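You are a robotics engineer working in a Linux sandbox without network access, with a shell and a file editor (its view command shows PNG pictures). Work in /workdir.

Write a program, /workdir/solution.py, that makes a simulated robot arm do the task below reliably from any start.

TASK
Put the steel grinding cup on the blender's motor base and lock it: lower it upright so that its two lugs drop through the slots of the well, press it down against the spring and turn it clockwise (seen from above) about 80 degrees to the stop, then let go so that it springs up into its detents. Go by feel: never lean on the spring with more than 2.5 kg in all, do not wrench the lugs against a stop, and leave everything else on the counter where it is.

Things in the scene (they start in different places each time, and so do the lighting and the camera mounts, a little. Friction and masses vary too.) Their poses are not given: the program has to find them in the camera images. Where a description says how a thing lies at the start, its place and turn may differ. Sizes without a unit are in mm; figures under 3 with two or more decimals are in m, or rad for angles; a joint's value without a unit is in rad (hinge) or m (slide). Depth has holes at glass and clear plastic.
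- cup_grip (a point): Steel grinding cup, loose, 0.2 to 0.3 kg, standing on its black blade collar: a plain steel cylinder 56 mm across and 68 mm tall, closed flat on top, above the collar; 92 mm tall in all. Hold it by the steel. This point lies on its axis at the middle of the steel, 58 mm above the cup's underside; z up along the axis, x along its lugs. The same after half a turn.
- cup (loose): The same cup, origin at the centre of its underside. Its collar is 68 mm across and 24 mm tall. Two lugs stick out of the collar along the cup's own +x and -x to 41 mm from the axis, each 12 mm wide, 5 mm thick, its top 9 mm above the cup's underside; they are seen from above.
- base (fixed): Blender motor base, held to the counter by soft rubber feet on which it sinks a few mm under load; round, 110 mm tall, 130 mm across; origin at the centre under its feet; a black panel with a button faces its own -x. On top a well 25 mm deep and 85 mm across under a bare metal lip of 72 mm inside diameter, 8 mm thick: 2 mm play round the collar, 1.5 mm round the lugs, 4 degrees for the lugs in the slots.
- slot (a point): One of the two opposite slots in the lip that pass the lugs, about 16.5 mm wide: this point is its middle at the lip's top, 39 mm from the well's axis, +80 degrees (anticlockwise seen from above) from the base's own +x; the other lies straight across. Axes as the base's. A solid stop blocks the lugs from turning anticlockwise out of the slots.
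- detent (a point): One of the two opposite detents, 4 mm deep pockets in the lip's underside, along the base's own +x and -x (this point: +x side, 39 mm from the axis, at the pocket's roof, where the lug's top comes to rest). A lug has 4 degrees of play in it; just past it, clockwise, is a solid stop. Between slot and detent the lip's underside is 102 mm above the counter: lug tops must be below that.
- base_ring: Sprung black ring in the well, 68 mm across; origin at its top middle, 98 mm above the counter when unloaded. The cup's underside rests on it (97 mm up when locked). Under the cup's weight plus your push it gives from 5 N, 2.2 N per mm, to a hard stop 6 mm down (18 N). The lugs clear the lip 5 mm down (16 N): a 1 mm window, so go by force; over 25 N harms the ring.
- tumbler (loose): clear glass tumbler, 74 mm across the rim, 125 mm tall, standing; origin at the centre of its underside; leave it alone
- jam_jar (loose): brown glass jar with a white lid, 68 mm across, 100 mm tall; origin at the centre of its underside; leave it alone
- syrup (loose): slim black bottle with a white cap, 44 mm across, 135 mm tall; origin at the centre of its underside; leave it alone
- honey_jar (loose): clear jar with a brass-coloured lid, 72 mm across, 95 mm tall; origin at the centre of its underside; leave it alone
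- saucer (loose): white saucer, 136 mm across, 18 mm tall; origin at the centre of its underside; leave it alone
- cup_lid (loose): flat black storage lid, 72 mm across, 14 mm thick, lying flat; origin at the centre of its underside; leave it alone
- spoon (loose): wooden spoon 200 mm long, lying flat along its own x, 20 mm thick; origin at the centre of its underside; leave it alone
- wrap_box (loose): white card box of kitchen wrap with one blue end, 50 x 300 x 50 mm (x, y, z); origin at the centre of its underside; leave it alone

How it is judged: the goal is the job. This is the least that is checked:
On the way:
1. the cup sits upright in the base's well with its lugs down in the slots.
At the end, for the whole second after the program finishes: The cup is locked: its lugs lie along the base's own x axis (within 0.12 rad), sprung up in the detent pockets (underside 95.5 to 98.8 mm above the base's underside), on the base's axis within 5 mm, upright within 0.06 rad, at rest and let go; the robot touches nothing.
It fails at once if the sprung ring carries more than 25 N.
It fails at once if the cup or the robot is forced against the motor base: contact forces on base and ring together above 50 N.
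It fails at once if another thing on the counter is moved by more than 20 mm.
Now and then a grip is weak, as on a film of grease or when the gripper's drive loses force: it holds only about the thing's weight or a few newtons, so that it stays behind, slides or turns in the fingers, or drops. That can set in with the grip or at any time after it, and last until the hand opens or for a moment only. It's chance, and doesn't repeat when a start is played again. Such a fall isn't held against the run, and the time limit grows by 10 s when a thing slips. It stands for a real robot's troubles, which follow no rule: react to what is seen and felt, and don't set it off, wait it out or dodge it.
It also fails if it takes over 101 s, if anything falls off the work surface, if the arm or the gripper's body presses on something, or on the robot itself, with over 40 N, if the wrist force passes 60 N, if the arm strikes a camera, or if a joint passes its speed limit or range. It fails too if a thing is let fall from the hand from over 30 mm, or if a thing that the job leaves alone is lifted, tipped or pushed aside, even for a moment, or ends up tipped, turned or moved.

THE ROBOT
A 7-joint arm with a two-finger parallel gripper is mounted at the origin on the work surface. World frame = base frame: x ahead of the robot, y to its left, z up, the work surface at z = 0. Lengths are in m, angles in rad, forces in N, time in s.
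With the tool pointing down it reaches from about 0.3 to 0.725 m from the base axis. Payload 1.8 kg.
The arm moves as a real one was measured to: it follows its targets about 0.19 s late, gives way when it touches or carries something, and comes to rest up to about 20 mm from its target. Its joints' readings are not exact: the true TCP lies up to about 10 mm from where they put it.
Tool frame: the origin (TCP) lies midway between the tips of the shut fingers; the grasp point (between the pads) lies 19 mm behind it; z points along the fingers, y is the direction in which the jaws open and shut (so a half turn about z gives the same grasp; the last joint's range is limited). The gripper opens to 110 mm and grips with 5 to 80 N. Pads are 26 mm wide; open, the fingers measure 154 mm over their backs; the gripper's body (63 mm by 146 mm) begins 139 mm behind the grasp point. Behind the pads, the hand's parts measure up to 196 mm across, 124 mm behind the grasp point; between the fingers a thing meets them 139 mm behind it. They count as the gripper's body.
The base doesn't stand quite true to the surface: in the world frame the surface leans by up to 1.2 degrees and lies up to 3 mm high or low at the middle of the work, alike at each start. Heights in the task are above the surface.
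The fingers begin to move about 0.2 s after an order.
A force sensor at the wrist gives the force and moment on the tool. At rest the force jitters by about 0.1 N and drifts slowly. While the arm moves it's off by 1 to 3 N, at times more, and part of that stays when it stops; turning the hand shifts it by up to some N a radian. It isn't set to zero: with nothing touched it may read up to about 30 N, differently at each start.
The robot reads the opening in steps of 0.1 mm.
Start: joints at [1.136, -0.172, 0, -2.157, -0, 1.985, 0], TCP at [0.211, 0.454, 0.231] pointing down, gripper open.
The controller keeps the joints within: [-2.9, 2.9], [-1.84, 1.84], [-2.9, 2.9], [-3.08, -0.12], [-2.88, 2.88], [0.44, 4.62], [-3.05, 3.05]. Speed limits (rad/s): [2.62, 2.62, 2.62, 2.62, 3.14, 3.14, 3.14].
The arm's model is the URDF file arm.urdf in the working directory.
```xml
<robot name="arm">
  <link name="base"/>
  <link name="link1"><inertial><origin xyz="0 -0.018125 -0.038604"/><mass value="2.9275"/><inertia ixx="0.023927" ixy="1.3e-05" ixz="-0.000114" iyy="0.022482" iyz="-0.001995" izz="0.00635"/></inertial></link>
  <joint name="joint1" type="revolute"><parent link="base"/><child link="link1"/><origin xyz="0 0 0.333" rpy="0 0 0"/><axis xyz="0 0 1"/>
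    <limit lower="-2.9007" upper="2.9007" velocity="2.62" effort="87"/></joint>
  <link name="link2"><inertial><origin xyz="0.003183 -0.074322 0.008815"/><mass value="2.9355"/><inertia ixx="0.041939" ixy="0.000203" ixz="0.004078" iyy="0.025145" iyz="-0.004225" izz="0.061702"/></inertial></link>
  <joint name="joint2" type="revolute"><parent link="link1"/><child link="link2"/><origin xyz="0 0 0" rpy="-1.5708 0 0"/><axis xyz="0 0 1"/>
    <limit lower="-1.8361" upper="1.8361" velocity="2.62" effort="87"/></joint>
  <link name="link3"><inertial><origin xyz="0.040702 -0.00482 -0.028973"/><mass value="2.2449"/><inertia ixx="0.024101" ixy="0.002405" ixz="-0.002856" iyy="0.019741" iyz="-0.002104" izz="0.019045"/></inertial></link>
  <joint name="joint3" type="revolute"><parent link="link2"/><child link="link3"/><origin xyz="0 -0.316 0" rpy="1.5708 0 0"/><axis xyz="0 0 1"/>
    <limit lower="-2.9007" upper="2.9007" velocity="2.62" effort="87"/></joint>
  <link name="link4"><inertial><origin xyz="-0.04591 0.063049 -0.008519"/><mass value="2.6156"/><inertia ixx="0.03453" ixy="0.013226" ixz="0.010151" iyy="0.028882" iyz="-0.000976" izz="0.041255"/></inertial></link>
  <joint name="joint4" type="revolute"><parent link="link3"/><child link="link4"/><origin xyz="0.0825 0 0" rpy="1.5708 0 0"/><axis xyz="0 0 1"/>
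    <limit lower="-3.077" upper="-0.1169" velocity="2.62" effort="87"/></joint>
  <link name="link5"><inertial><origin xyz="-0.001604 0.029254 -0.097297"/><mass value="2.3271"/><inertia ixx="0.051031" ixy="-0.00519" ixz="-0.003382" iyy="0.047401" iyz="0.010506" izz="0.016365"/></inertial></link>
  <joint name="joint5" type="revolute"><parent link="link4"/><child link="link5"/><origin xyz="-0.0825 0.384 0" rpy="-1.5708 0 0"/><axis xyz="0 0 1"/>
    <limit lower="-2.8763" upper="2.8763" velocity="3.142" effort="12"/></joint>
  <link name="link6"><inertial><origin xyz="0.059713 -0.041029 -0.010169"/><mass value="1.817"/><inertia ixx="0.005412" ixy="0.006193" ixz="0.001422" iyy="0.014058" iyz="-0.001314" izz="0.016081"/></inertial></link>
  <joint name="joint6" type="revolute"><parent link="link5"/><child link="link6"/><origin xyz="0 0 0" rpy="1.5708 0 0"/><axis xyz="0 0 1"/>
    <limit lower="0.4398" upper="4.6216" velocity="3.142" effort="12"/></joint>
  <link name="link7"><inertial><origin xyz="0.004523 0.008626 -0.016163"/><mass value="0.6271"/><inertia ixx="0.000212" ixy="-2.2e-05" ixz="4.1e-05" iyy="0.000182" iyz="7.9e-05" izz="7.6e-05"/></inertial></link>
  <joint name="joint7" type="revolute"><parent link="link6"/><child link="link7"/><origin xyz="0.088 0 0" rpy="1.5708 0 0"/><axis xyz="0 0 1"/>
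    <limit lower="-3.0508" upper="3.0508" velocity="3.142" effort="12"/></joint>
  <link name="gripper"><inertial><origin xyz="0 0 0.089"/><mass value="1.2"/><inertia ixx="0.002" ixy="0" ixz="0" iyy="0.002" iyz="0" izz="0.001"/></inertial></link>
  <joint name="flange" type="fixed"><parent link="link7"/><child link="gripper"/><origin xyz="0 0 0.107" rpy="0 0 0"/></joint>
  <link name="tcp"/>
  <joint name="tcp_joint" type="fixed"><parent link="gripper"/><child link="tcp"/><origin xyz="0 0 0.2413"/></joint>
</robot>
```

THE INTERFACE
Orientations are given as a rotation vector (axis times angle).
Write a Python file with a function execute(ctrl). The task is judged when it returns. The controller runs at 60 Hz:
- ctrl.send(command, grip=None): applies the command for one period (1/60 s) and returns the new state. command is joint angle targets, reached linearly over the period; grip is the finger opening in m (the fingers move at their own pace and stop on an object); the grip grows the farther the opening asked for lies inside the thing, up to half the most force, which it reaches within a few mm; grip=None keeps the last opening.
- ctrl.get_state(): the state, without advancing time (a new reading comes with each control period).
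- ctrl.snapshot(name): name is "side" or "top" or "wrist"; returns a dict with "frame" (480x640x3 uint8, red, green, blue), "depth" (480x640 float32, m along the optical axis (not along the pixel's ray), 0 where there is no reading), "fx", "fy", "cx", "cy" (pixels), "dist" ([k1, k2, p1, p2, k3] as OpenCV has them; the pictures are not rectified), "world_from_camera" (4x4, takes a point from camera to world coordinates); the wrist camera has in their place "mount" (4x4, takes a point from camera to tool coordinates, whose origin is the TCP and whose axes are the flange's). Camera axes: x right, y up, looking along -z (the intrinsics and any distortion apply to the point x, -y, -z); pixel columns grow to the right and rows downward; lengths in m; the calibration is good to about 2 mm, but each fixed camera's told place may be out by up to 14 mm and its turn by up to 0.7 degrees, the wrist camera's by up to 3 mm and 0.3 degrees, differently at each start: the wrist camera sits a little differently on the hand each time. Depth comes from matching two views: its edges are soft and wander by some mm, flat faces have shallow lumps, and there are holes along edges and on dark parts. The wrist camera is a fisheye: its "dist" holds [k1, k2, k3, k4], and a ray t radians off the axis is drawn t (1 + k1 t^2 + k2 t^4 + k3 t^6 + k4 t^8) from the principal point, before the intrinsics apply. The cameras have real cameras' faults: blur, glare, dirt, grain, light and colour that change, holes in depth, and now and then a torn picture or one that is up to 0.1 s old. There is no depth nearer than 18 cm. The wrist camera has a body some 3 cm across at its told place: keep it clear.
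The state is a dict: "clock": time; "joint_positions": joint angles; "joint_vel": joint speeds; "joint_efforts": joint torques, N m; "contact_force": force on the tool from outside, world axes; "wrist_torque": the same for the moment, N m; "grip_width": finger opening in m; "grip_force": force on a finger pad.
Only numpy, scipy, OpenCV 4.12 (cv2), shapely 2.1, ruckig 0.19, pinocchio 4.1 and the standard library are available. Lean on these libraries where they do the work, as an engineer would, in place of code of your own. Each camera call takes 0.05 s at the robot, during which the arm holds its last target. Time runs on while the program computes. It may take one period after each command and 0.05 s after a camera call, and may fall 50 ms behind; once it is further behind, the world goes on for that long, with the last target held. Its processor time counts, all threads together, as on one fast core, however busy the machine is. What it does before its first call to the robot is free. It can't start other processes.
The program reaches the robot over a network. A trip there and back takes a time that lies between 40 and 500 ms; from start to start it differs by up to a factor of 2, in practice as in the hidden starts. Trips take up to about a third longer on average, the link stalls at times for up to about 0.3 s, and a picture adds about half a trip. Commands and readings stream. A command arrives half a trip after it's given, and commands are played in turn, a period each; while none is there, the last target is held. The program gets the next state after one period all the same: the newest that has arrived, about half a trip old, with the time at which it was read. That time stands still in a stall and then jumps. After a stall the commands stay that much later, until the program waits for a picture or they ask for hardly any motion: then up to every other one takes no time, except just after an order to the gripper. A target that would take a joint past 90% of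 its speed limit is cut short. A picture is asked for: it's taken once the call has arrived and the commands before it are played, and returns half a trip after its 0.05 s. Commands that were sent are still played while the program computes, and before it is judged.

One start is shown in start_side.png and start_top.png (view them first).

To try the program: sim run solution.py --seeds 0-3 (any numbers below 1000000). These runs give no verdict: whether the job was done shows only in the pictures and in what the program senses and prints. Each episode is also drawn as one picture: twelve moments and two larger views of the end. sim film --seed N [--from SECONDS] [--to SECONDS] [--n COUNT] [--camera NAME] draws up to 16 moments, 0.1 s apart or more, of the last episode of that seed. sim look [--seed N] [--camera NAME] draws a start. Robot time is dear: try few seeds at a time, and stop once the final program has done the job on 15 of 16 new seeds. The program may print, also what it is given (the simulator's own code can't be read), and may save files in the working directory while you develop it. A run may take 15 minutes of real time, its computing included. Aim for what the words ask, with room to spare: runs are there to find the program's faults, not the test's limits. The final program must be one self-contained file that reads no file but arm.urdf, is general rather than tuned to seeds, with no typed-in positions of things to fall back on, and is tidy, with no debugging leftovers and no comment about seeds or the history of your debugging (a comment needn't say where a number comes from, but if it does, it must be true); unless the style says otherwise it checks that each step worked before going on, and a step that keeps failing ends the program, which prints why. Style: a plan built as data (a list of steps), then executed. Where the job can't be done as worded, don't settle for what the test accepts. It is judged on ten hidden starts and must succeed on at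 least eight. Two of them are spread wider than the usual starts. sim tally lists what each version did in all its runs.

View /workdir/start_side.png

View /workdir/start_top.png

```bash
cd /workdir; ls -la; sim --help; nproc; python3 -V; python3 -c "import matplotlib"
```

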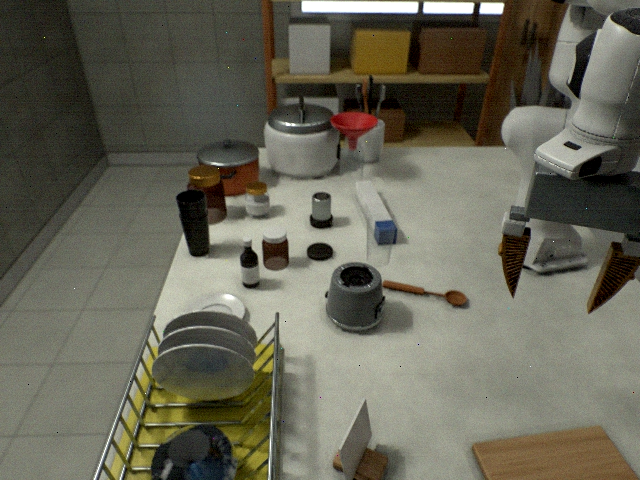

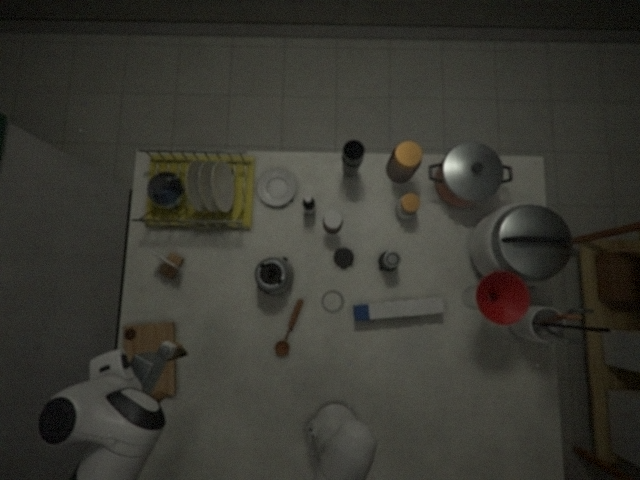

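```text
total 1004
drwxr-xr-x  3 agent agent   4096 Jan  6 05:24 .
drwxr-xr-x 23 root  root    4096 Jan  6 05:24 ..
-rw-r--r--  1 agent agent   3548 Jan  1  1970 arm.urdf
drwxr-xr-x  2 agent agent   4096 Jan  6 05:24 pics
-rw-r--r--  1 agent agent 593082 Jan  1  1970 start_side.png
-rw-r--r--  1 agent agent 414120 Jan  1  1970 start_top.png
usage: sim [-h] {run,look,film,tally} ...

positional arguments:
  {run,look,film,tally}

options:
  -h, --help            show this help message and exit
4
Python 3.13.15
Traceback (most recent call last):
  File "<string>", line 1, in <module>
    import matplotlib
ModuleNotFoundError: No module named 'matplotlib'
```

```bash
cd /workdir; for c in run look film tally; do sim $c --help; done; ls pics; cat arm.urdf | head -5; sim look --seed 1 --camera wrist; sim look --seed 2; sim tally
```

```text
usage: sim run [-h] [--seeds SEEDS] [--film] program

positional arguments:
  program

options:
  -h, --help     show this help message and exit
  --seeds SEEDS
  --film
usage: sim look [-h] [--seed SEED] [--camera CAMERA]

options:
  -h, --help       show this help message and exit
  --seed SEED
  --camera CAMERA
usage: sim film [-h] [--seed SEED] [--from START] [--to STOP] [--n N]
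                [--camera CAMERA]

options:
  -h, --help       show this help message and exit
  --seed SEED
  --from START
  --to STOP
  --n N
  --camera CAMERA
usage: sim tally [-h] [program]

positional arguments:
  program

options:
  -h, --help  show this help message and exit
<robot name="arm">
  <link name="base"/>
  <link name="link1"><inertial><origin xyz="0 -0.018125 -0.038604"/><mass value="2.9275"/><inertia ixx="0.023927" ixy="1.3e-05" ixz="-0.000114" iyy="0.022482" iyz="-0.001995" izz="0.00635"/></inertial></link>
  <joint name="joint1" type="revolute"><parent link="base"/><child link="link1"/><origin xyz="0 0 0.333" rpy="0 0 0"/><axis xyz="0 0 1"/>
    <limit lower="-2.9007" upper="2.9007" velocity="2.62" effort="87"/></joint>
picture: /workdir/pics/look_1.png
picture: /workdir/pics/look_2.png
no runs yet
```

View /workdir/pics/look_1.png

View /workdir/pics/look_2.png

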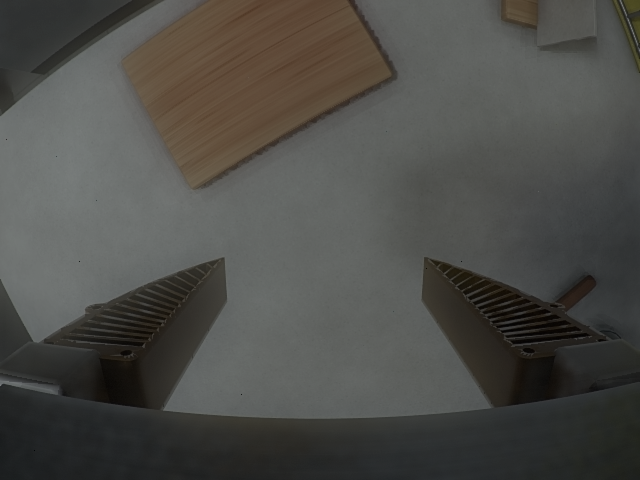

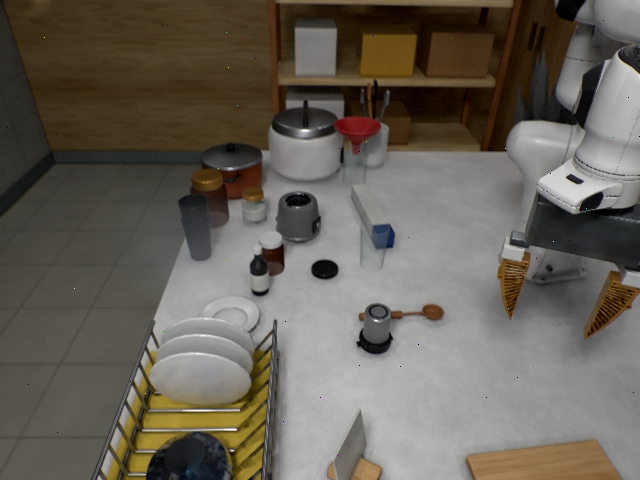

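```bash
mkdir -p /workdir/dev && cd /workdir && cat > dev/probe0.py <<'E'
import numpy as np, pickle, time, pinocchio as pin
def execute(ctrl):
    s=ctrl.get_state(); print(s)
    out={}
    for n in ('side','top','wrist'):
        t=ctrl.get_state()['clock']
        out[n]=ctrl.snapshot(n)
        print(n,t,ctrl.get_state()['clock'],{k:np.round(v,4).tolist() for k,v in out[n].items() if k not in('frame','depth')})
    out['state']=ctrl.get_state()
    pickle.dump(out,open('dev/p0_%d.pkl'%(abs(int(out['side']['frame'].sum()))%10000),'wb'))
E
sim run dev/probe0.py --seeds 0-2; ls dev pics
```

```text
seed 0: ran (2.12 s)
  peaks (forces smoothed over 0.04 s; joint_speed as a share of its limit): {'wrist_N': 0.03, 'joint_speed': 0.0}
  printed:
    {'clock': 0.0, 'joint_positions': array([ 1.13598746e+00, -1.67634441e-01,  2.33788850e-05, -2.15706099e+00,
            2.17776931e-09,  1.98526475e+00,  2.30868521e-05]), 'joint_vel': array([-1.50234365e-03, -1.08847686e-03, -1.29233857e-03,  4.42174373e-05,
            6.34268481e-04,  2.66797972e-03,  4.60715904e-04]), 'joint_efforts': array([ -0.17264009, -28.28710236,  -0.30212885,  25.41011186,
             0.73048626,   2.68805887,   0.04192277]), 'contact_force': array([ 2.54536277,  4.7621631 , -7.96832859]), 'wrist_torque': array([ 0.11207017, -0.15415626, -0.05989176]), 'grip_force': 0.0, 'grip_width': 0.11055000000000001}
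    side 0.0 0.1917 {'fx': 463.7067, 'fy': 463.8733, 'cx': 321.42, 'cy': 239.5933, 'dist': [0.0087, -0.0566, -0.0004, 0.0001, 0.0376], 'world_from_camera': [[-0.9994, -0.0179, 0.0293, 0.6014], [0.0342, -0.5841, 0.8109, 0.9757], [0.0026, 0.8115, 0.5844, 0.7583], [0.0, 0.0, 0.0, 1.0]]}
    top 0.1917 0.4667 {'fx': 350.32, 'fy': 350.32, 'cx': 325.26, 'cy': 249.58, 'dist': [0.0, 0.0, 0.0, 0.0, 0.0], 'world_from_camera': [[0.0053, 0.9931, -0.1168, 0.4338], [-0.9999, 0.0037, -0.0146, 0.0208], [-0.014, 0.1169, 0.993, 1.241], [0.0, 0.0, 0.0, 1.0]]}
    wrist 0.4667 0.7417 {'fx': 419.3, 'fy': 419.0, 'cx': 319.5, 'cy': 239.5, 'dist': [-0.012, 0.0, 0.0, 0.0], 'mount': [[-0.0003, 0.979, 0.204, 0.0676], [1.0, 0.0002, 0.0004, -0.0038], [0.0004, 0.204, -0.979, -0.2222], [0.0, 0.0, 0.0, 1.0]]}
seed 1: ran (1.97 s)
  peaks (forces smoothed over 0.04 s; joint_speed as a share of its limit): {'wrist_N': 0.03, 'joint_speed': 0.0}
  printed:
    {'clock': 0.0, 'joint_positions': array([ 1.13600229e+00, -1.67620847e-01,  2.69185956e-06, -2.15707576e+00,
            4.19253856e-06,  1.98530399e+00, -6.23319909e-06]), 'joint_vel': array([-0.00128511, -0.00053679,  0.00154183,  0.00132933,  0.00082074,
            0.00154039,  0.00088631]), 'joint_efforts': array([ -0.16815194, -28.25370627,  -0.28607413,  25.44986617,
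             0.76023508,   2.70088531,   0.04139988]), 'contact_force': array([ 0.67324253, -4.63261448, -2.05724257]), 'wrist_torque': array([-0.04485493,  0.00314188, -0.05356243]), 'grip_force': 0.0, 'grip_width': 0.11055000000000001}
    side 0.0 0.175 {'fx': 463.7067, 'fy': 463.8733, 'cx': 321.42, 'cy': 239.5933, 'dist': [0.0087, -0.0566, -0.0004, 0.0001, 0.0376], 'world_from_camera': [[-0.9974, -0.04, 0.0601, 0.6181], [0.0722, -0.5712, 0.8177, 0.9724], [0.0016, 0.8199, 0.5726, 0.7551], [0.0, 0.0, 0.0, 1.0]]}
    top 0.175 0.4 {'fx': 350.32, 'fy': 350.32, 'cx': 325.26, 'cy': 249.58, 'dist': [0.0, 0.0, 0.0, 0.0, 0.0], 'world_from_camera': [[0.0146, 0.9925, -0.1215, 0.4233], [-0.9999, 0.0154, 0.0056, 0.0448], [0.0074, 0.1214, 0.9926, 1.2169], [0.0, 0.0, 0.0, 1.0]]}
    wrist 0.4 0.6167 {'fx': 419.3, 'fy': 419.0, 'cx': 319.5, 'cy': 239.5, 'dist': [-0.012, 0.0, 0.0, 0.0], 'mount': [[-0.0003, 0.979, 0.204, 0.0676], [1.0, 0.0002, 0.0004, -0.0038], [0.0004, 0.204, -0.979, -0.2222], [0.0, 0.0, 0.0, 1.0]]}
seed 2: ran (1.91 s)
  peaks (forces smoothed over 0.04 s; joint_speed as a share of its limit): {'wrist_N': 0.03, 'joint_speed': 0.0}
  printed:
    {'clock': 0.0, 'joint_positions': array([ 1.13602226e+00, -1.67620339e-01,  1.22323472e-05, -2.15706237e+00,
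           -1.19462591e-05,  1.98531589e+00,  3.65262815e-06]), 'joint_vel': array([ 9.09193595e-04,  5.59077544e-05,  8.28176246e-04, -1.03876718e-03,
            6.37357563e-04,  7.82415859e-04,  4.27111711e-04]), 'joint_efforts': array([-1.73242569e-01, -2.82843601e+01, -3.35987230e-01,  2.54097476e+01,
            7.39635481e-01,  2.69032541e+00,  5.79961650e-03]), 'contact_force': array([-0.19147266, -1.68909411, -6.86287563]), 'wrist_torque': array([ 0.06596251,  0.09986966, -0.02897158]), 'grip_force': 0.0, 'grip_width': 0.11055000000000001}
    side 0.0 0.15 {'fx': 463.7067, 'fy': 463.8733, 'cx': 321.42, 'cy': 239.5933, 'dist': [0.0087, -0.0566, -0.0004, 0.0001, 0.0376], 'world_from_camera': [[-0.9995, -0.008, 0.0291, 0.6053], [0.0283, -0.5785, 0.8152, 0.9881], [0.0103, 0.8157, 0.5784, 0.7648], [0.0, 0.0, 0.0, 1.0]]}
    top 0.15 0.3583 {'fx': 350.32, 'fy': 350.32, 'cx': 325.26, 'cy': 249.58, 'dist': [0.0, 0.0, 0.0, 0.0, 0.0], 'world_from_camera': [[0.0011, 0.993, -0.1183, 0.4281], [-0.9989, -0.0043, -0.0458, 0.0122], [-0.046, 0.1182, 0.9919, 1.2266], [0.0, 0.0, 0.0, 1.0]]}
    wrist 0.3583 0.5583 {'fx': 419.3, 'fy': 419.0, 'cx': 319.5, 'cy': 239.5, 'dist': [-0.012, 0.0, 0.0, 0.0], 'mount': [[-0.0003, 0.979, 0.204, 0.0676], [1.0, 0.0002, 0.0004, -0.0038], [0.0004, 0.204, -0.979, -0.2222], [0.0, 0.0, 0.0, 1.0]]}
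3 run
dev:
p0_376.pkl
p0_4935.pkl
p0_5240.pkl
probe0.py

pics:
look_1.png
look_2.png
```

```bash
cd /workdir && cat > dev/v0.py <<'E'
import numpy as np,pickle,cv2,glob
def rays(s):
    u,v=np.meshgrid(np.arange(640.),np.arange(480.))
    p=np.stack([u,v],-1).reshape(-1,1,2)
    K=np.array([[s['fx'],0,s['cx']],[0,s['fy'],s['cy']],[0,0,1]])
    n=(cv2.fisheye.undistortPoints if 'mount' in s else cv2.undistortPoints)(p,K,np.array(s['dist'],float)).reshape(480,640,2)
    return np.dstack([n[...,0],-n[...,1],-np.ones((480,640))])
if __name__=='__main__':
  rows=[]
  for f in sorted(glob.glob('dev/p0_*.pkl')):
    d=pickle.load(open(f,'rb'));row=[]
    for n in('side','top'):
        s=d[n];T=np.array(s['world_from_camera']);P=(rays(s)*s['depth'][...,None])@T[:3,:3].T+T[:3,3]
        h=cv2.applyColorMap(np.clip((P[...,2]+.03)/.2*255,0,255).astype('u1'),cv2.COLORMAP_TURBO);h[s['depth']==0]=0
        row+= [h]
    row.append(d['top']['frame'][...,::-1])
    rows.append(np.hstack(row))
  cv2.imwrite('dev/v.png',np.vstack(rows))
E
python3 dev/v0.py
```

View /workdir/dev/v.png

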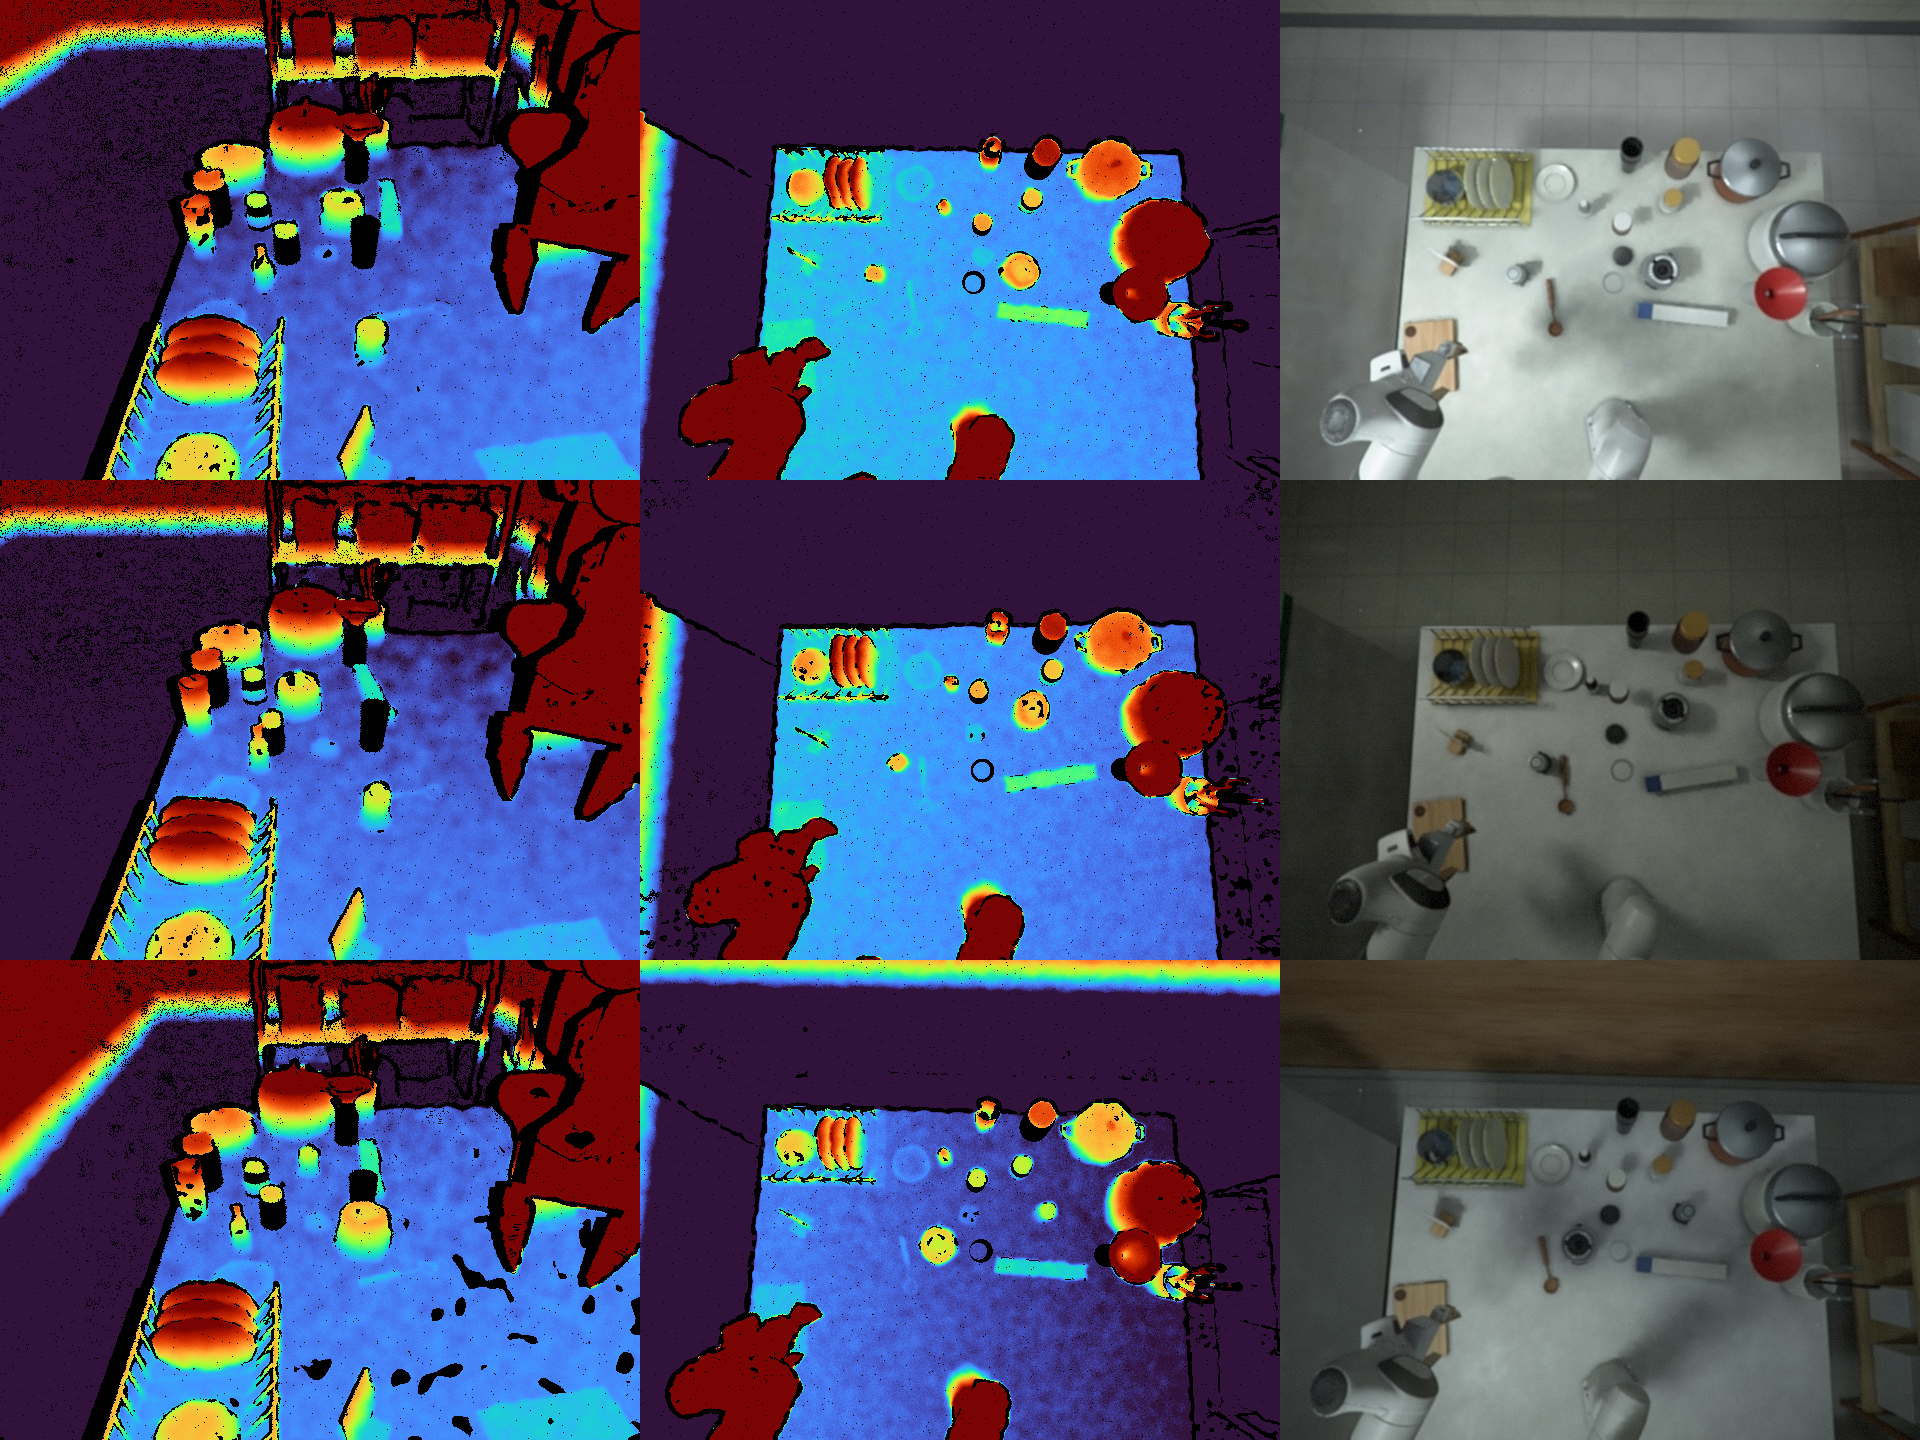

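```bash
cd /workdir && cat > dev/v1.py <<'E'
import numpy as np,pickle,cv2,glob,sys
sys.path.insert(0,'dev')
from v0 import rays
def plane(P):
    Q=P[(P[:,0]>.2)&(P[:,0]<.8)&(abs(P[:,1])<.45)&(abs(P[:,2])<.05)][::5]
    A=np.c_[Q[:,:2],np.ones(len(Q))];c=np.array([0,0,np.median(Q[:,2])])
    for tol in(.02,.01,.006,.004,.004):
        k=abs(A@c-Q[:,2])<tol;c=np.linalg.lstsq(A[k],Q[k,2],rcond=None)[0]
    return c
def blobs(s):
    T=np.array(s['world_from_camera']);P=(rays(s)*s['depth'][...,None])@T[:3,:3].T+T[:3,3]
    ok=s['depth']>0
    c=plane(P[ok]);h=P[...,2]-P[...,:2]@c[:2]-c[2]
    n,lab=cv2.connectedComponents((ok&(h>.06)).astype('u1'))
    out=[]
    for i in range(1,n):
        m=lab==i
        if m.sum()<40: continue
        top=np.percentile(h[m],80);t=m&(h>top-.015)
        r=cv2.minAreaRect(P[t][:,:2].astype('f4'))
        out.append((np.array(r[0]),top,np.array(r[1]),np.median(s['frame'][t],0)/np.median(s['frame'][ok&(abs(h)<.005)],0)))
    return c,out
if __name__=='__main__':
  np.set_printoptions(precision=3,suppress=True)
  for f in sorted(glob.glob('dev/p0_*.pkl')):
    d=pickle.load(open(f,'rb'))
    for n in('top',):
        c,o=blobs(d[n]);print(f,n,c)
        for b in o: print('  ',b[0],round(b[1],3),b[2],b[3])
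E
python3 dev/v1.py
cat > dev/probe1.py <<'E'
import numpy as np, pickle, sys, pinocchio as pin, cv2
sys.path.insert(0,'dev')
from v1 import blobs
M=pin.buildModelFromUrdf('arm.urdf');D=M.createData();F=M.getFrameId('tcp')
def fk(q):
    pin.framesForwardKinematics(M,D,np.array(q));return D.oMf[F].homogeneous.copy()
def pose(p,yaw):
    T=np.eye(4);c,s=np.cos(yaw),np.sin(yaw);T[:3,:3]=[[c,s,0],[s,-c,0],[0,0,-1]];T[:3,3]=p;return T
def ik(T,q):
    q=q.copy();idx=[0,1,3,4,5,6]
    for i in range(30):
        A=fk(q);e=np.r_[T[:3,3]-A[:3,3],pin.log3(T[:3,:3]@A[:3,:3].T)]
        if np.linalg.norm(e)<1e-6:break
        J=pin.computeFrameJacobian(M,D,q,F,pin.LOCAL_WORLD_ALIGNED)[:,idx]
        q[idx]+=np.linalg.solve(J,e)
    return q
def execute(ctrl):
    np.set_printoptions(precision=4,suppress=True)
    log=[];snaps=[]
    q=np.array([1.136,-0.172,0,-2.157,0,1.985,0]);cur=np.r_[fk(q)[:3,3],1.136]
    def send(g=None):
        s=ctrl.send(q,g);log.append((q.copy(),cur.copy(),s));return s
    def move(t,T):
        nonlocal q,cur
        a=cur.copy();n=int(T*60)
        for i in range(1,n+1):
            u=i/n;cur=a+(np.array(t)-a)*(10*u**3-15*u**4+6*u**5);q=ik(pose(cur[:3],cur[3]),q);send()
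    def wait(T,g=None):
        for i in range(int(T*60)):s=send(g)
        A=fk(s['joint_positions']);print('%.2f'%s['clock'],cur,'err',(A[:3,3]-cur[:3])*1e3,'dq',(s['joint_positions']-q)*1e3,'F',s['contact_force'],s['wrist_torque'])
    def snap(n):
        s=ctrl.snapshot(n);snaps.append((n,s,send()));return s
    top=snap('top');snap('side');c,o=blobs(top)
    base=min(o,key=lambda b:abs(b[1]-.11)*2+abs(b[2]-.105).sum());cup=min(o,key=lambda b:abs(b[1]-.092)*2+abs(b[2]-.056).sum())
    print(base,cup)
    for b,h in((base,.11),(cup,.092)):
        yaw=np.arctan2(b[0][1],b[0][0])
        move([*cur[:2],.25,cur[3]],.7)
        for dy,off,z in((0,.067,.16),(0,.0,.16),(1.3,0,.16),(1.3,0,.19)):
            y=yaw+dy
            p=b[0]-off*np.array([np.cos(y),np.sin(y)])
            if off: move([*p,.25,y],2.)
            move([*p,z,y],1.5);wait(.8);wait(.5);snap('wrist')
    pickle.dump((log,snaps),open('dev/p1_%d.pkl'%(int(top['frame'].sum())%10000),'wb'))
E
```

```text
dev/p0_376.pkl top [-0.005  0.013  0.014]
   [0.938 1.132] 0.097 [0.192 0.032] [0.418 0.436 0.425]
   [ 0.916 -0.051] 0.145 [0.053 0.03 ] [0.171 0.171 0.181]
   [ 0.88  -0.225] 0.153 [0.079 0.083] [0.953 0.785 0.483]
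   [ 0.837 -0.438] 0.131 [0.174 0.193] [0.724 0.746 0.793]
   [ 0.864 -0.036] 0.139 [0.054 0.026] [0.438 0.442 0.448]
   [0.79 0.44] 0.134 [0.111 0.159] [0.806 0.796 0.707]
   [ 0.741 -0.185] 0.095 [0.056 0.059] [0.971 0.812 0.523]
   [0.718 0.111] 0.112 [0.026 0.02 ] [1.047 1.055 1.075]
   [ 0.505 -0.582] 0.208 [0.302 0.374] [0.635 0.503 0.529]
   [ 0.659 -0.019] 0.103 [0.056 0.05 ] [1.235 1.221 1.259]
   [0.673 0.565] 0.083 [0.143 0.017] [1.229 1.21  1.144]
   [0.669 0.364] 0.082 [0.012 0.066] [1.047 1.039 0.966]
   [ 0.501 -0.143] 0.104 [0.105 0.1  ] [0.653 0.669 0.701]
   [0.491 0.335] 0.094 [0.048 0.042] [1.006 1.022 1.069]
   [0.189 0.433] 0.624 [0.159 0.123] [0.971 0.972 1.011]
   [ 0.053 -0.013] 0.382 [0.087 0.145] [0.941 0.95  0.989]
   [0.145 0.189] 0.655 [0.021 0.01 ] [0.653 0.663 0.655]
dev/p0_4935.pkl top [0.003 0.017 0.005]
   [0.855 1.137] 0.121 [0.345 0.028] [0.111 0.191 0.126]
   [ 0.85  -0.437] 0.131 [0.188 0.181] [0.567 0.585 0.586]
   [ 0.897 -0.043] 0.139 [0.062 0.089] [0.2   0.202 0.184]
   [ 0.891 -0.216] 0.153 [0.074 0.084] [0.944 0.723 0.368]
   [0.795 0.444] 0.136 [0.107 0.149] [0.811 0.787 0.724]
   [ 0.762 -0.223] 0.098 [0.058 0.059] [0.878 0.681 0.379]
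   [ 0.509 -0.586] 0.211 [0.298 0.375] [0.567 0.436 0.425]
   [0.723 0.113] 0.115 [0.022 0.023] [1.089 1.074 1.092]
   [0.694 0.025] 0.101 [0.056 0.05 ] [1.222 1.223 1.23 ]
   [ 0.63  -0.152] 0.108 [0.097 0.109] [0.589 0.596 0.609]
   [0.677 0.439] 0.082 [0.016 0.133] [1.083 1.021 0.885]
   [0.678 0.611] 0.075 [0.01  0.071] [1.4   1.319 1.172]
   [0.458 0.285] 0.093 [0.044 0.05 ] [0.867 0.883 0.885]
   [ 0.355 -0.701] 0.267 [0.041 0.003] [0.178 0.16  0.103]
   [0.188 0.432] 0.627 [0.162 0.12 ] [0.778 0.787 0.77 ]
   [0.164 0.471] 0.286 [0.029 0.027] [0.556 0.457 0.345]
   [ 0.049 -0.019] 0.386 [0.087 0.142] [1.011 1.011 1.011]
dev/p0_5240.pkl top [-0.     0.023 -0.014]
   [ 1.437 -0.383] 0.124 [1.39  0.024] [0.615 0.487 0.348]
   [ 0.879 -0.024] 0.139 [0.056 0.075] [0.221 0.221 0.223]
   [ 0.877 -0.208] 0.154 [0.077 0.081] [0.731 0.549 0.312]
   [ 0.836 -0.427] 0.131 [0.187 0.186] [0.51  0.531 0.545]
   [0.775 0.459] 0.144 [0.142 0.114] [0.678 0.664 0.554]
   [0.77  0.615] 0.098 [0.091 0.093] [0.356 0.389 0.411]
   [0.746 0.112] 0.118 [0.023 0.023] [0.99  1.    0.973]
   [ 0.718 -0.148] 0.097 [0.057 0.059] [0.827 0.646 0.402]
   [ 0.519 -0.533] 0.21 [0.254 0.375] [0.5   0.398 0.402]
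   [0.669 0.002] 0.099 [0.057 0.057] [1.058 1.08  1.036]
   [0.656 0.539] 0.087 [0.007 0.057] [0.798 0.796 0.607]
   [ 0.564 -0.235] 0.092 [0.047 0.053] [0.567 0.584 0.598]
   [0.447 0.125] 0.106 [0.107 0.107] [0.5   0.522 0.536]
   [ 0.381 -0.605] 0.285 [0.008 0.041] [0.457 0.35  0.299]
   [0.182 0.439] 0.632 [0.151 0.092] [0.721 0.717 0.696]
   [ 0.04  -0.012] 0.386 [0.087 0.131] [1.019 1.018 1.   ]
```

```bash
cd /workdir && time sim run dev/probe1.py --seeds 0-1; ls dev pics
```

```text
seed 0: ran (32.31 s, 0.13 s of it while the program computed)
  peaks (forces smoothed over 0.04 s; joint_speed as a share of its limit): {'wrist_N': 2.05, 'joint_speed': 0.6}
  printed:
    (array([ 0.4986, -0.143 ]), np.float64(0.10498135082506284), array([0.1038, 0.1001]), array([0.6493, 0.6643, 0.6957])) (array([ 0.7421, -0.1853]), np.float64(0.0944379820989891), array([0.0576, 0.0623]), array([0.9627, 0.8042, 0.5145]))
    5.63 [ 0.4342 -0.1246  0.16   -0.2794] err [-2.7199  2.8177 -1.5398] dq [ 26.1172   7.1324 -24.8244   6.8229   0.0025 -15.9032 -18.8828] F [ 3.7354  3.128  -7.877 ] [-0.0057 -0.153  -0.0273]
    6.13 [ 0.4342 -0.1246  0.16   -0.2794] err [-2.7255  2.8324 -1.5411] dq [ 26.1316   7.1268 -24.8144   6.8185   0.0113 -15.9265 -18.898 ] F [ 3.7179  3.1222 -7.9094] [-0.0091 -0.1542 -0.0337]
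    8.71 [ 0.4986 -0.143   0.16   -0.2794] err [-4.6525  2.3093 -5.0588] dq [ 26.0539  -8.7391 -24.8068 -24.1248  -0.0067  15.2798 -18.8847] F [ 3.7188  3.1114 -7.8435] [ 0.0159 -0.1255 -0.0298]
    9.21 [ 0.4986 -0.143   0.16   -0.2794] err [-4.6644  2.3108 -5.0715] dq [ 26.0782  -8.7294 -24.8432 -24.1404   0.0104  15.2733 -18.8773] F [ 3.6111  3.1005 -7.8725] [ 0.0267 -0.1111 -0.025 ]
    11.82 [ 0.4986 -0.143   0.16    1.0206] err [-4.2091  3.9284 -5.0676] dq [ 26.0734  -8.7396 -21.4921 -24.147    0.0185  15.2649  24.7603] F [ 2.6056  4.7633 -8.1419] [ 0.0356 -0.1253 -0.0412]
    12.32 [ 0.4986 -0.143   0.16    1.0206] err [-4.2091  3.9167 -5.0615] dq [ 26.068   -8.7424 -21.4933 -24.1347  -0.0151  15.255   24.6455] F [ 2.598   4.8519 -8.1403] [ 0.0442 -0.1421 -0.0465]
    14.90 [ 0.4986 -0.143   0.19    1.0206] err [  3.8563   1.6301 -11.3624] dq [ 26.069   16.0148 -21.5078 -13.0354  -0.0104  33.8263  24.5673] F [ 2.582   4.7001 -8.0193] [ 0.0363 -0.1025 -0.0576]
    15.41 [ 0.4986 -0.143   0.19    1.0206] err [  3.8525   1.6438 -11.3671] dq [ 26.0675  16.014  -21.4864 -13.0453  -0.0024  33.818   24.5487] F [ 2.6646  4.6751 -7.9645] [ 0.0367 -0.1261 -0.0561]
    20.70 [ 0.6771 -0.1691  0.16   -0.2447] err [-2.7176 -3.0349 -3.1781] dq [  3.0565  12.6573  -8.2535  14.9307  -0.004  -16.7419 -23.6094] F [ 3.9431  3.3883 -7.9801] [ 0.0425 -0.1823 -0.0214]
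    21.20 [ 0.6771 -0.1691  0.16   -0.2447] err [-2.7199 -3.018  -3.1779] dq [  3.0293  12.647   -8.2165  14.9175   0.0265 -16.7499 -23.605 ] F [ 3.9381  3.4152 -7.9323] [ 0.0371 -0.1623 -0.0211]
    23.80 [ 0.7421 -0.1853  0.16   -0.2447] err [-0.7012 -3.0828 -5.3568] dq [  3.0447 -18.1838  -8.2271 -46.7857   0.0122  36.5678 -23.0428] F [ 3.8201  3.2657 -7.9275] [ 0.0633 -0.1135 -0.0209]
    24.06 [ 0.7421 -0.1853  0.16   -0.2447] err [-0.6859 -3.089  -5.4563] dq [  3.0519 -17.8991  -8.2398 -46.53     0.0135  36.5079 -23.0135] F [ 3.7115  3.2631 -8.141 ] [ 0.0457 -0.1054 -0.0127]
    26.92 [ 0.7421 -0.1853  0.16    1.0553] err [-1.4018 -1.4827 -5.8127] dq [  4.7574 -17.6944  -8.1172 -46.3433   0.0091  33.2965  21.2532] F [ 2.5084  4.6931 -7.9904] [ 0.0333 -0.1278 -0.045 ]
    27.47 [ 0.7421 -0.1853  0.16    1.0553] err [-1.4095 -1.5236 -5.7969] dq [  4.726  -17.7101  -8.1448 -46.3337   0.0117  33.286   21.084 ] F [ 2.5233  4.6952 -7.9282] [ 0.0547 -0.1112 -0.054 ]
    30.07 [ 0.7421 -0.1853  0.19    1.0553] err [-0.9278 -1.3703 -5.9939] dq [  4.75   -18.9963  -8.1212 -49.0268   0.0085  33.1887  21.0163] F [ 2.7638  4.9367 -8.0141] [ 0.0612 -0.1308 -0.0567]
    30.57 [ 0.7421 -0.1853  0.19    1.0553] err [-0.8474 -1.4059 -5.8082] dq [  4.7248 -18.7678  -8.1167 -48.2046   0.0068  32.8044  21.0309] F [ 2.7265  4.8664 -8.0201] [ 0.071  -0.1339 -0.0653]
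seed 1: ran (31.77 s, 0.17 s of it while the program computed)
  peaks (forces smoothed over 0.04 s; joint_speed as a share of its limit): {'wrist_N': 1.33, 'joint_speed': 0.5}
  printed:
    (array([0.4479, 0.1258]), np.float64(0.10626123441510625), array([0.1043, 0.1078]), array([0.5   , 0.5204, 0.5258])) (array([ 0.564 , -0.2302]), np.float64(0.09289052440397111), array([0.0478, 0.0553]), array([0.5444, 0.5714, 0.5876]))
    5.55 [0.3834 0.1077 0.16   0.2739] err [-4.7923  3.2279 -1.1049] dq [ 26.3531   5.7125 -20.6389   5.6248   0.016  -15.7672  19.7449] F [-0.1665 -4.7106 -1.7778] [-0.0454 -0.0071 -0.0759]
    6.05 [0.3834 0.1077 0.16   0.2739] err [-4.7953  3.2372 -1.107 ] dq [ 26.3725   5.7307 -20.6433   5.6382   0.0302 -15.7781  19.7712] F [-0.1593 -4.663  -1.8101] [-0.0398  0.0091 -0.0808]
    8.59 [0.4479 0.1258 0.16   0.2739] err [-8.3982  1.4255 -4.4865] dq [ 26.3464  -9.1719 -20.6386 -19.7531   0.0309   1.7873  19.7729] F [-0.155  -4.7523 -1.8623] [-0.0295 -0.0089 -0.0783]
    9.09 [0.4479 0.1258 0.16   0.2739] err [-8.4198  1.4202 -4.5105] dq [ 26.3766  -9.1558 -20.6499 -19.7901  -0.0046   1.785   19.7774] F [-0.2274 -4.7372 -1.8951] [-0.0316 -0.0135 -0.0643]
    11.64 [0.4479 0.1258 0.16   1.5739] err [-8.4038  1.4116 -4.4964] dq [ 26.325   -9.1772 -20.6267 -19.7828   0.0017   1.7983  25.7128] F [ 1.1406 -4.3667 -2.1216] [-0.1444 -0.0181 -0.0507]
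    12.14 [0.4479 0.1258 0.16   1.5739] err [-8.3949  1.4067 -4.4914] dq [ 26.3311  -9.1698 -20.6445 -19.7632  -0.0097   1.7944  25.6416] F [ 1.0051 -4.365  -2.1619] [-0.1431 -0.0254 -0.0407]
    14.69 [0.4479 0.1258 0.19   1.5739] err [  1.8189   4.2959 -11.1822] dq [ 26.3304  16.9164 -20.613  -13.7115   0.0148  34.3594  25.4742] F [ 1.0563 -4.1907 -2.244 ] [-0.1421  0.0096 -0.0384]
    15.19 [0.4479 0.1258 0.19   1.5739] err [  1.835    4.2864 -11.1685] dq [ 26.317   16.9132 -20.6396 -13.6846   0.0303  34.3578  25.4734] F [ 1.0182 -4.1412 -2.1902] [-0.146  -0.0049 -0.0209]
    20.44 [ 0.5019 -0.2049  0.16   -0.3876] err [-2.6997  0.9418 -2.1991] dq [ 20.4553   8.9178 -20.5905   8.8216   0.0197 -16.0832 -21.1767] F [-0.716  -4.5086 -2.1133] [-0.0403 -0.0318 -0.0862]
    20.94 [ 0.5019 -0.2049  0.16   -0.3876] err [-2.6919  0.9335 -2.2049] dq [ 20.4483   8.9279 -20.5854   8.8117   0.0053 -16.0347 -21.1923] F [-0.7499 -4.5789 -2.1495] [-0.0382 -0.0373 -0.0735]
    23.49 [ 0.564  -0.2302  0.16   -0.3876] err [-1.0036 -0.2261 -5.7816] dq [ 20.4466 -10.257  -20.6231 -33.2074  -0.0035  37.1352 -21.0789] F [-0.7632 -4.2102 -1.8256] [-0.0085  0.0269 -0.0765]
    23.99 [ 0.564  -0.2302  0.16   -0.3876] err [-1.0076 -0.198  -5.7845] dq [ 20.4415 -10.2617 -20.5895 -33.2122   0.0218  37.0984 -21.0605] F [-0.8206 -4.0822 -1.8997] [ 0.0042  0.0322 -0.0623]
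    26.55 [ 0.564  -0.2302  0.16    0.9124] err [-1.5323  1.4243 -6.0856] dq [ 20.4466 -10.2546 -18.5143 -33.2116  -0.0042  33.9379  23.3056] F [ 0.5491 -4.8839 -2.133 ] [-0.0795  0.0388 -0.083 ]
    27.05 [ 0.564  -0.2302  0.16    0.9124] err [-1.5403  1.4359 -6.0877] dq [ 20.4484 -10.2593 -18.5177 -33.2162   0.0308  33.9074  23.243 ] F [ 0.5421 -4.8028 -2.065 ] [-0.0799  0.0519 -0.073 ]
    29.60 [ 0.564  -0.2302  0.19    0.9124] err [  3.8349  -0.6469 -11.7171] dq [ 20.4662  14.3821 -18.5269 -12.529    0.0153  33.0064  23.1671] F [ 0.7168 -4.4809 -2.1472] [-0.1012  0.0539 -0.0611]
    30.10 [ 0.564  -0.2302  0.19    0.9124] err [  3.8312  -0.6589 -11.7147] dq [ 20.4497  14.3735 -18.5261 -12.5371   0.0044  33.0161  23.2061] F [ 0.6158 -4.4687 -2.1646] [-0.0985  0.0494 -0.0532]
seed 0 drawn, picture: /workdir/pics/film_5_0.png
seed 1 drawn, picture: /workdir/pics/film_5_1.png
2 run
dev:
p0_376.pkl
p0_4935.pkl
p0_5240.pkl
p1_4390.pkl
p1_6732.pkl
probe0.py
probe1.py
v.png
v0.py
v1.py

pics:
film_5_0.png
film_5_1.png
look_1.png
look_2.png

real	0m28.565s
user	0m0.024s
sys	0m0.008s
```

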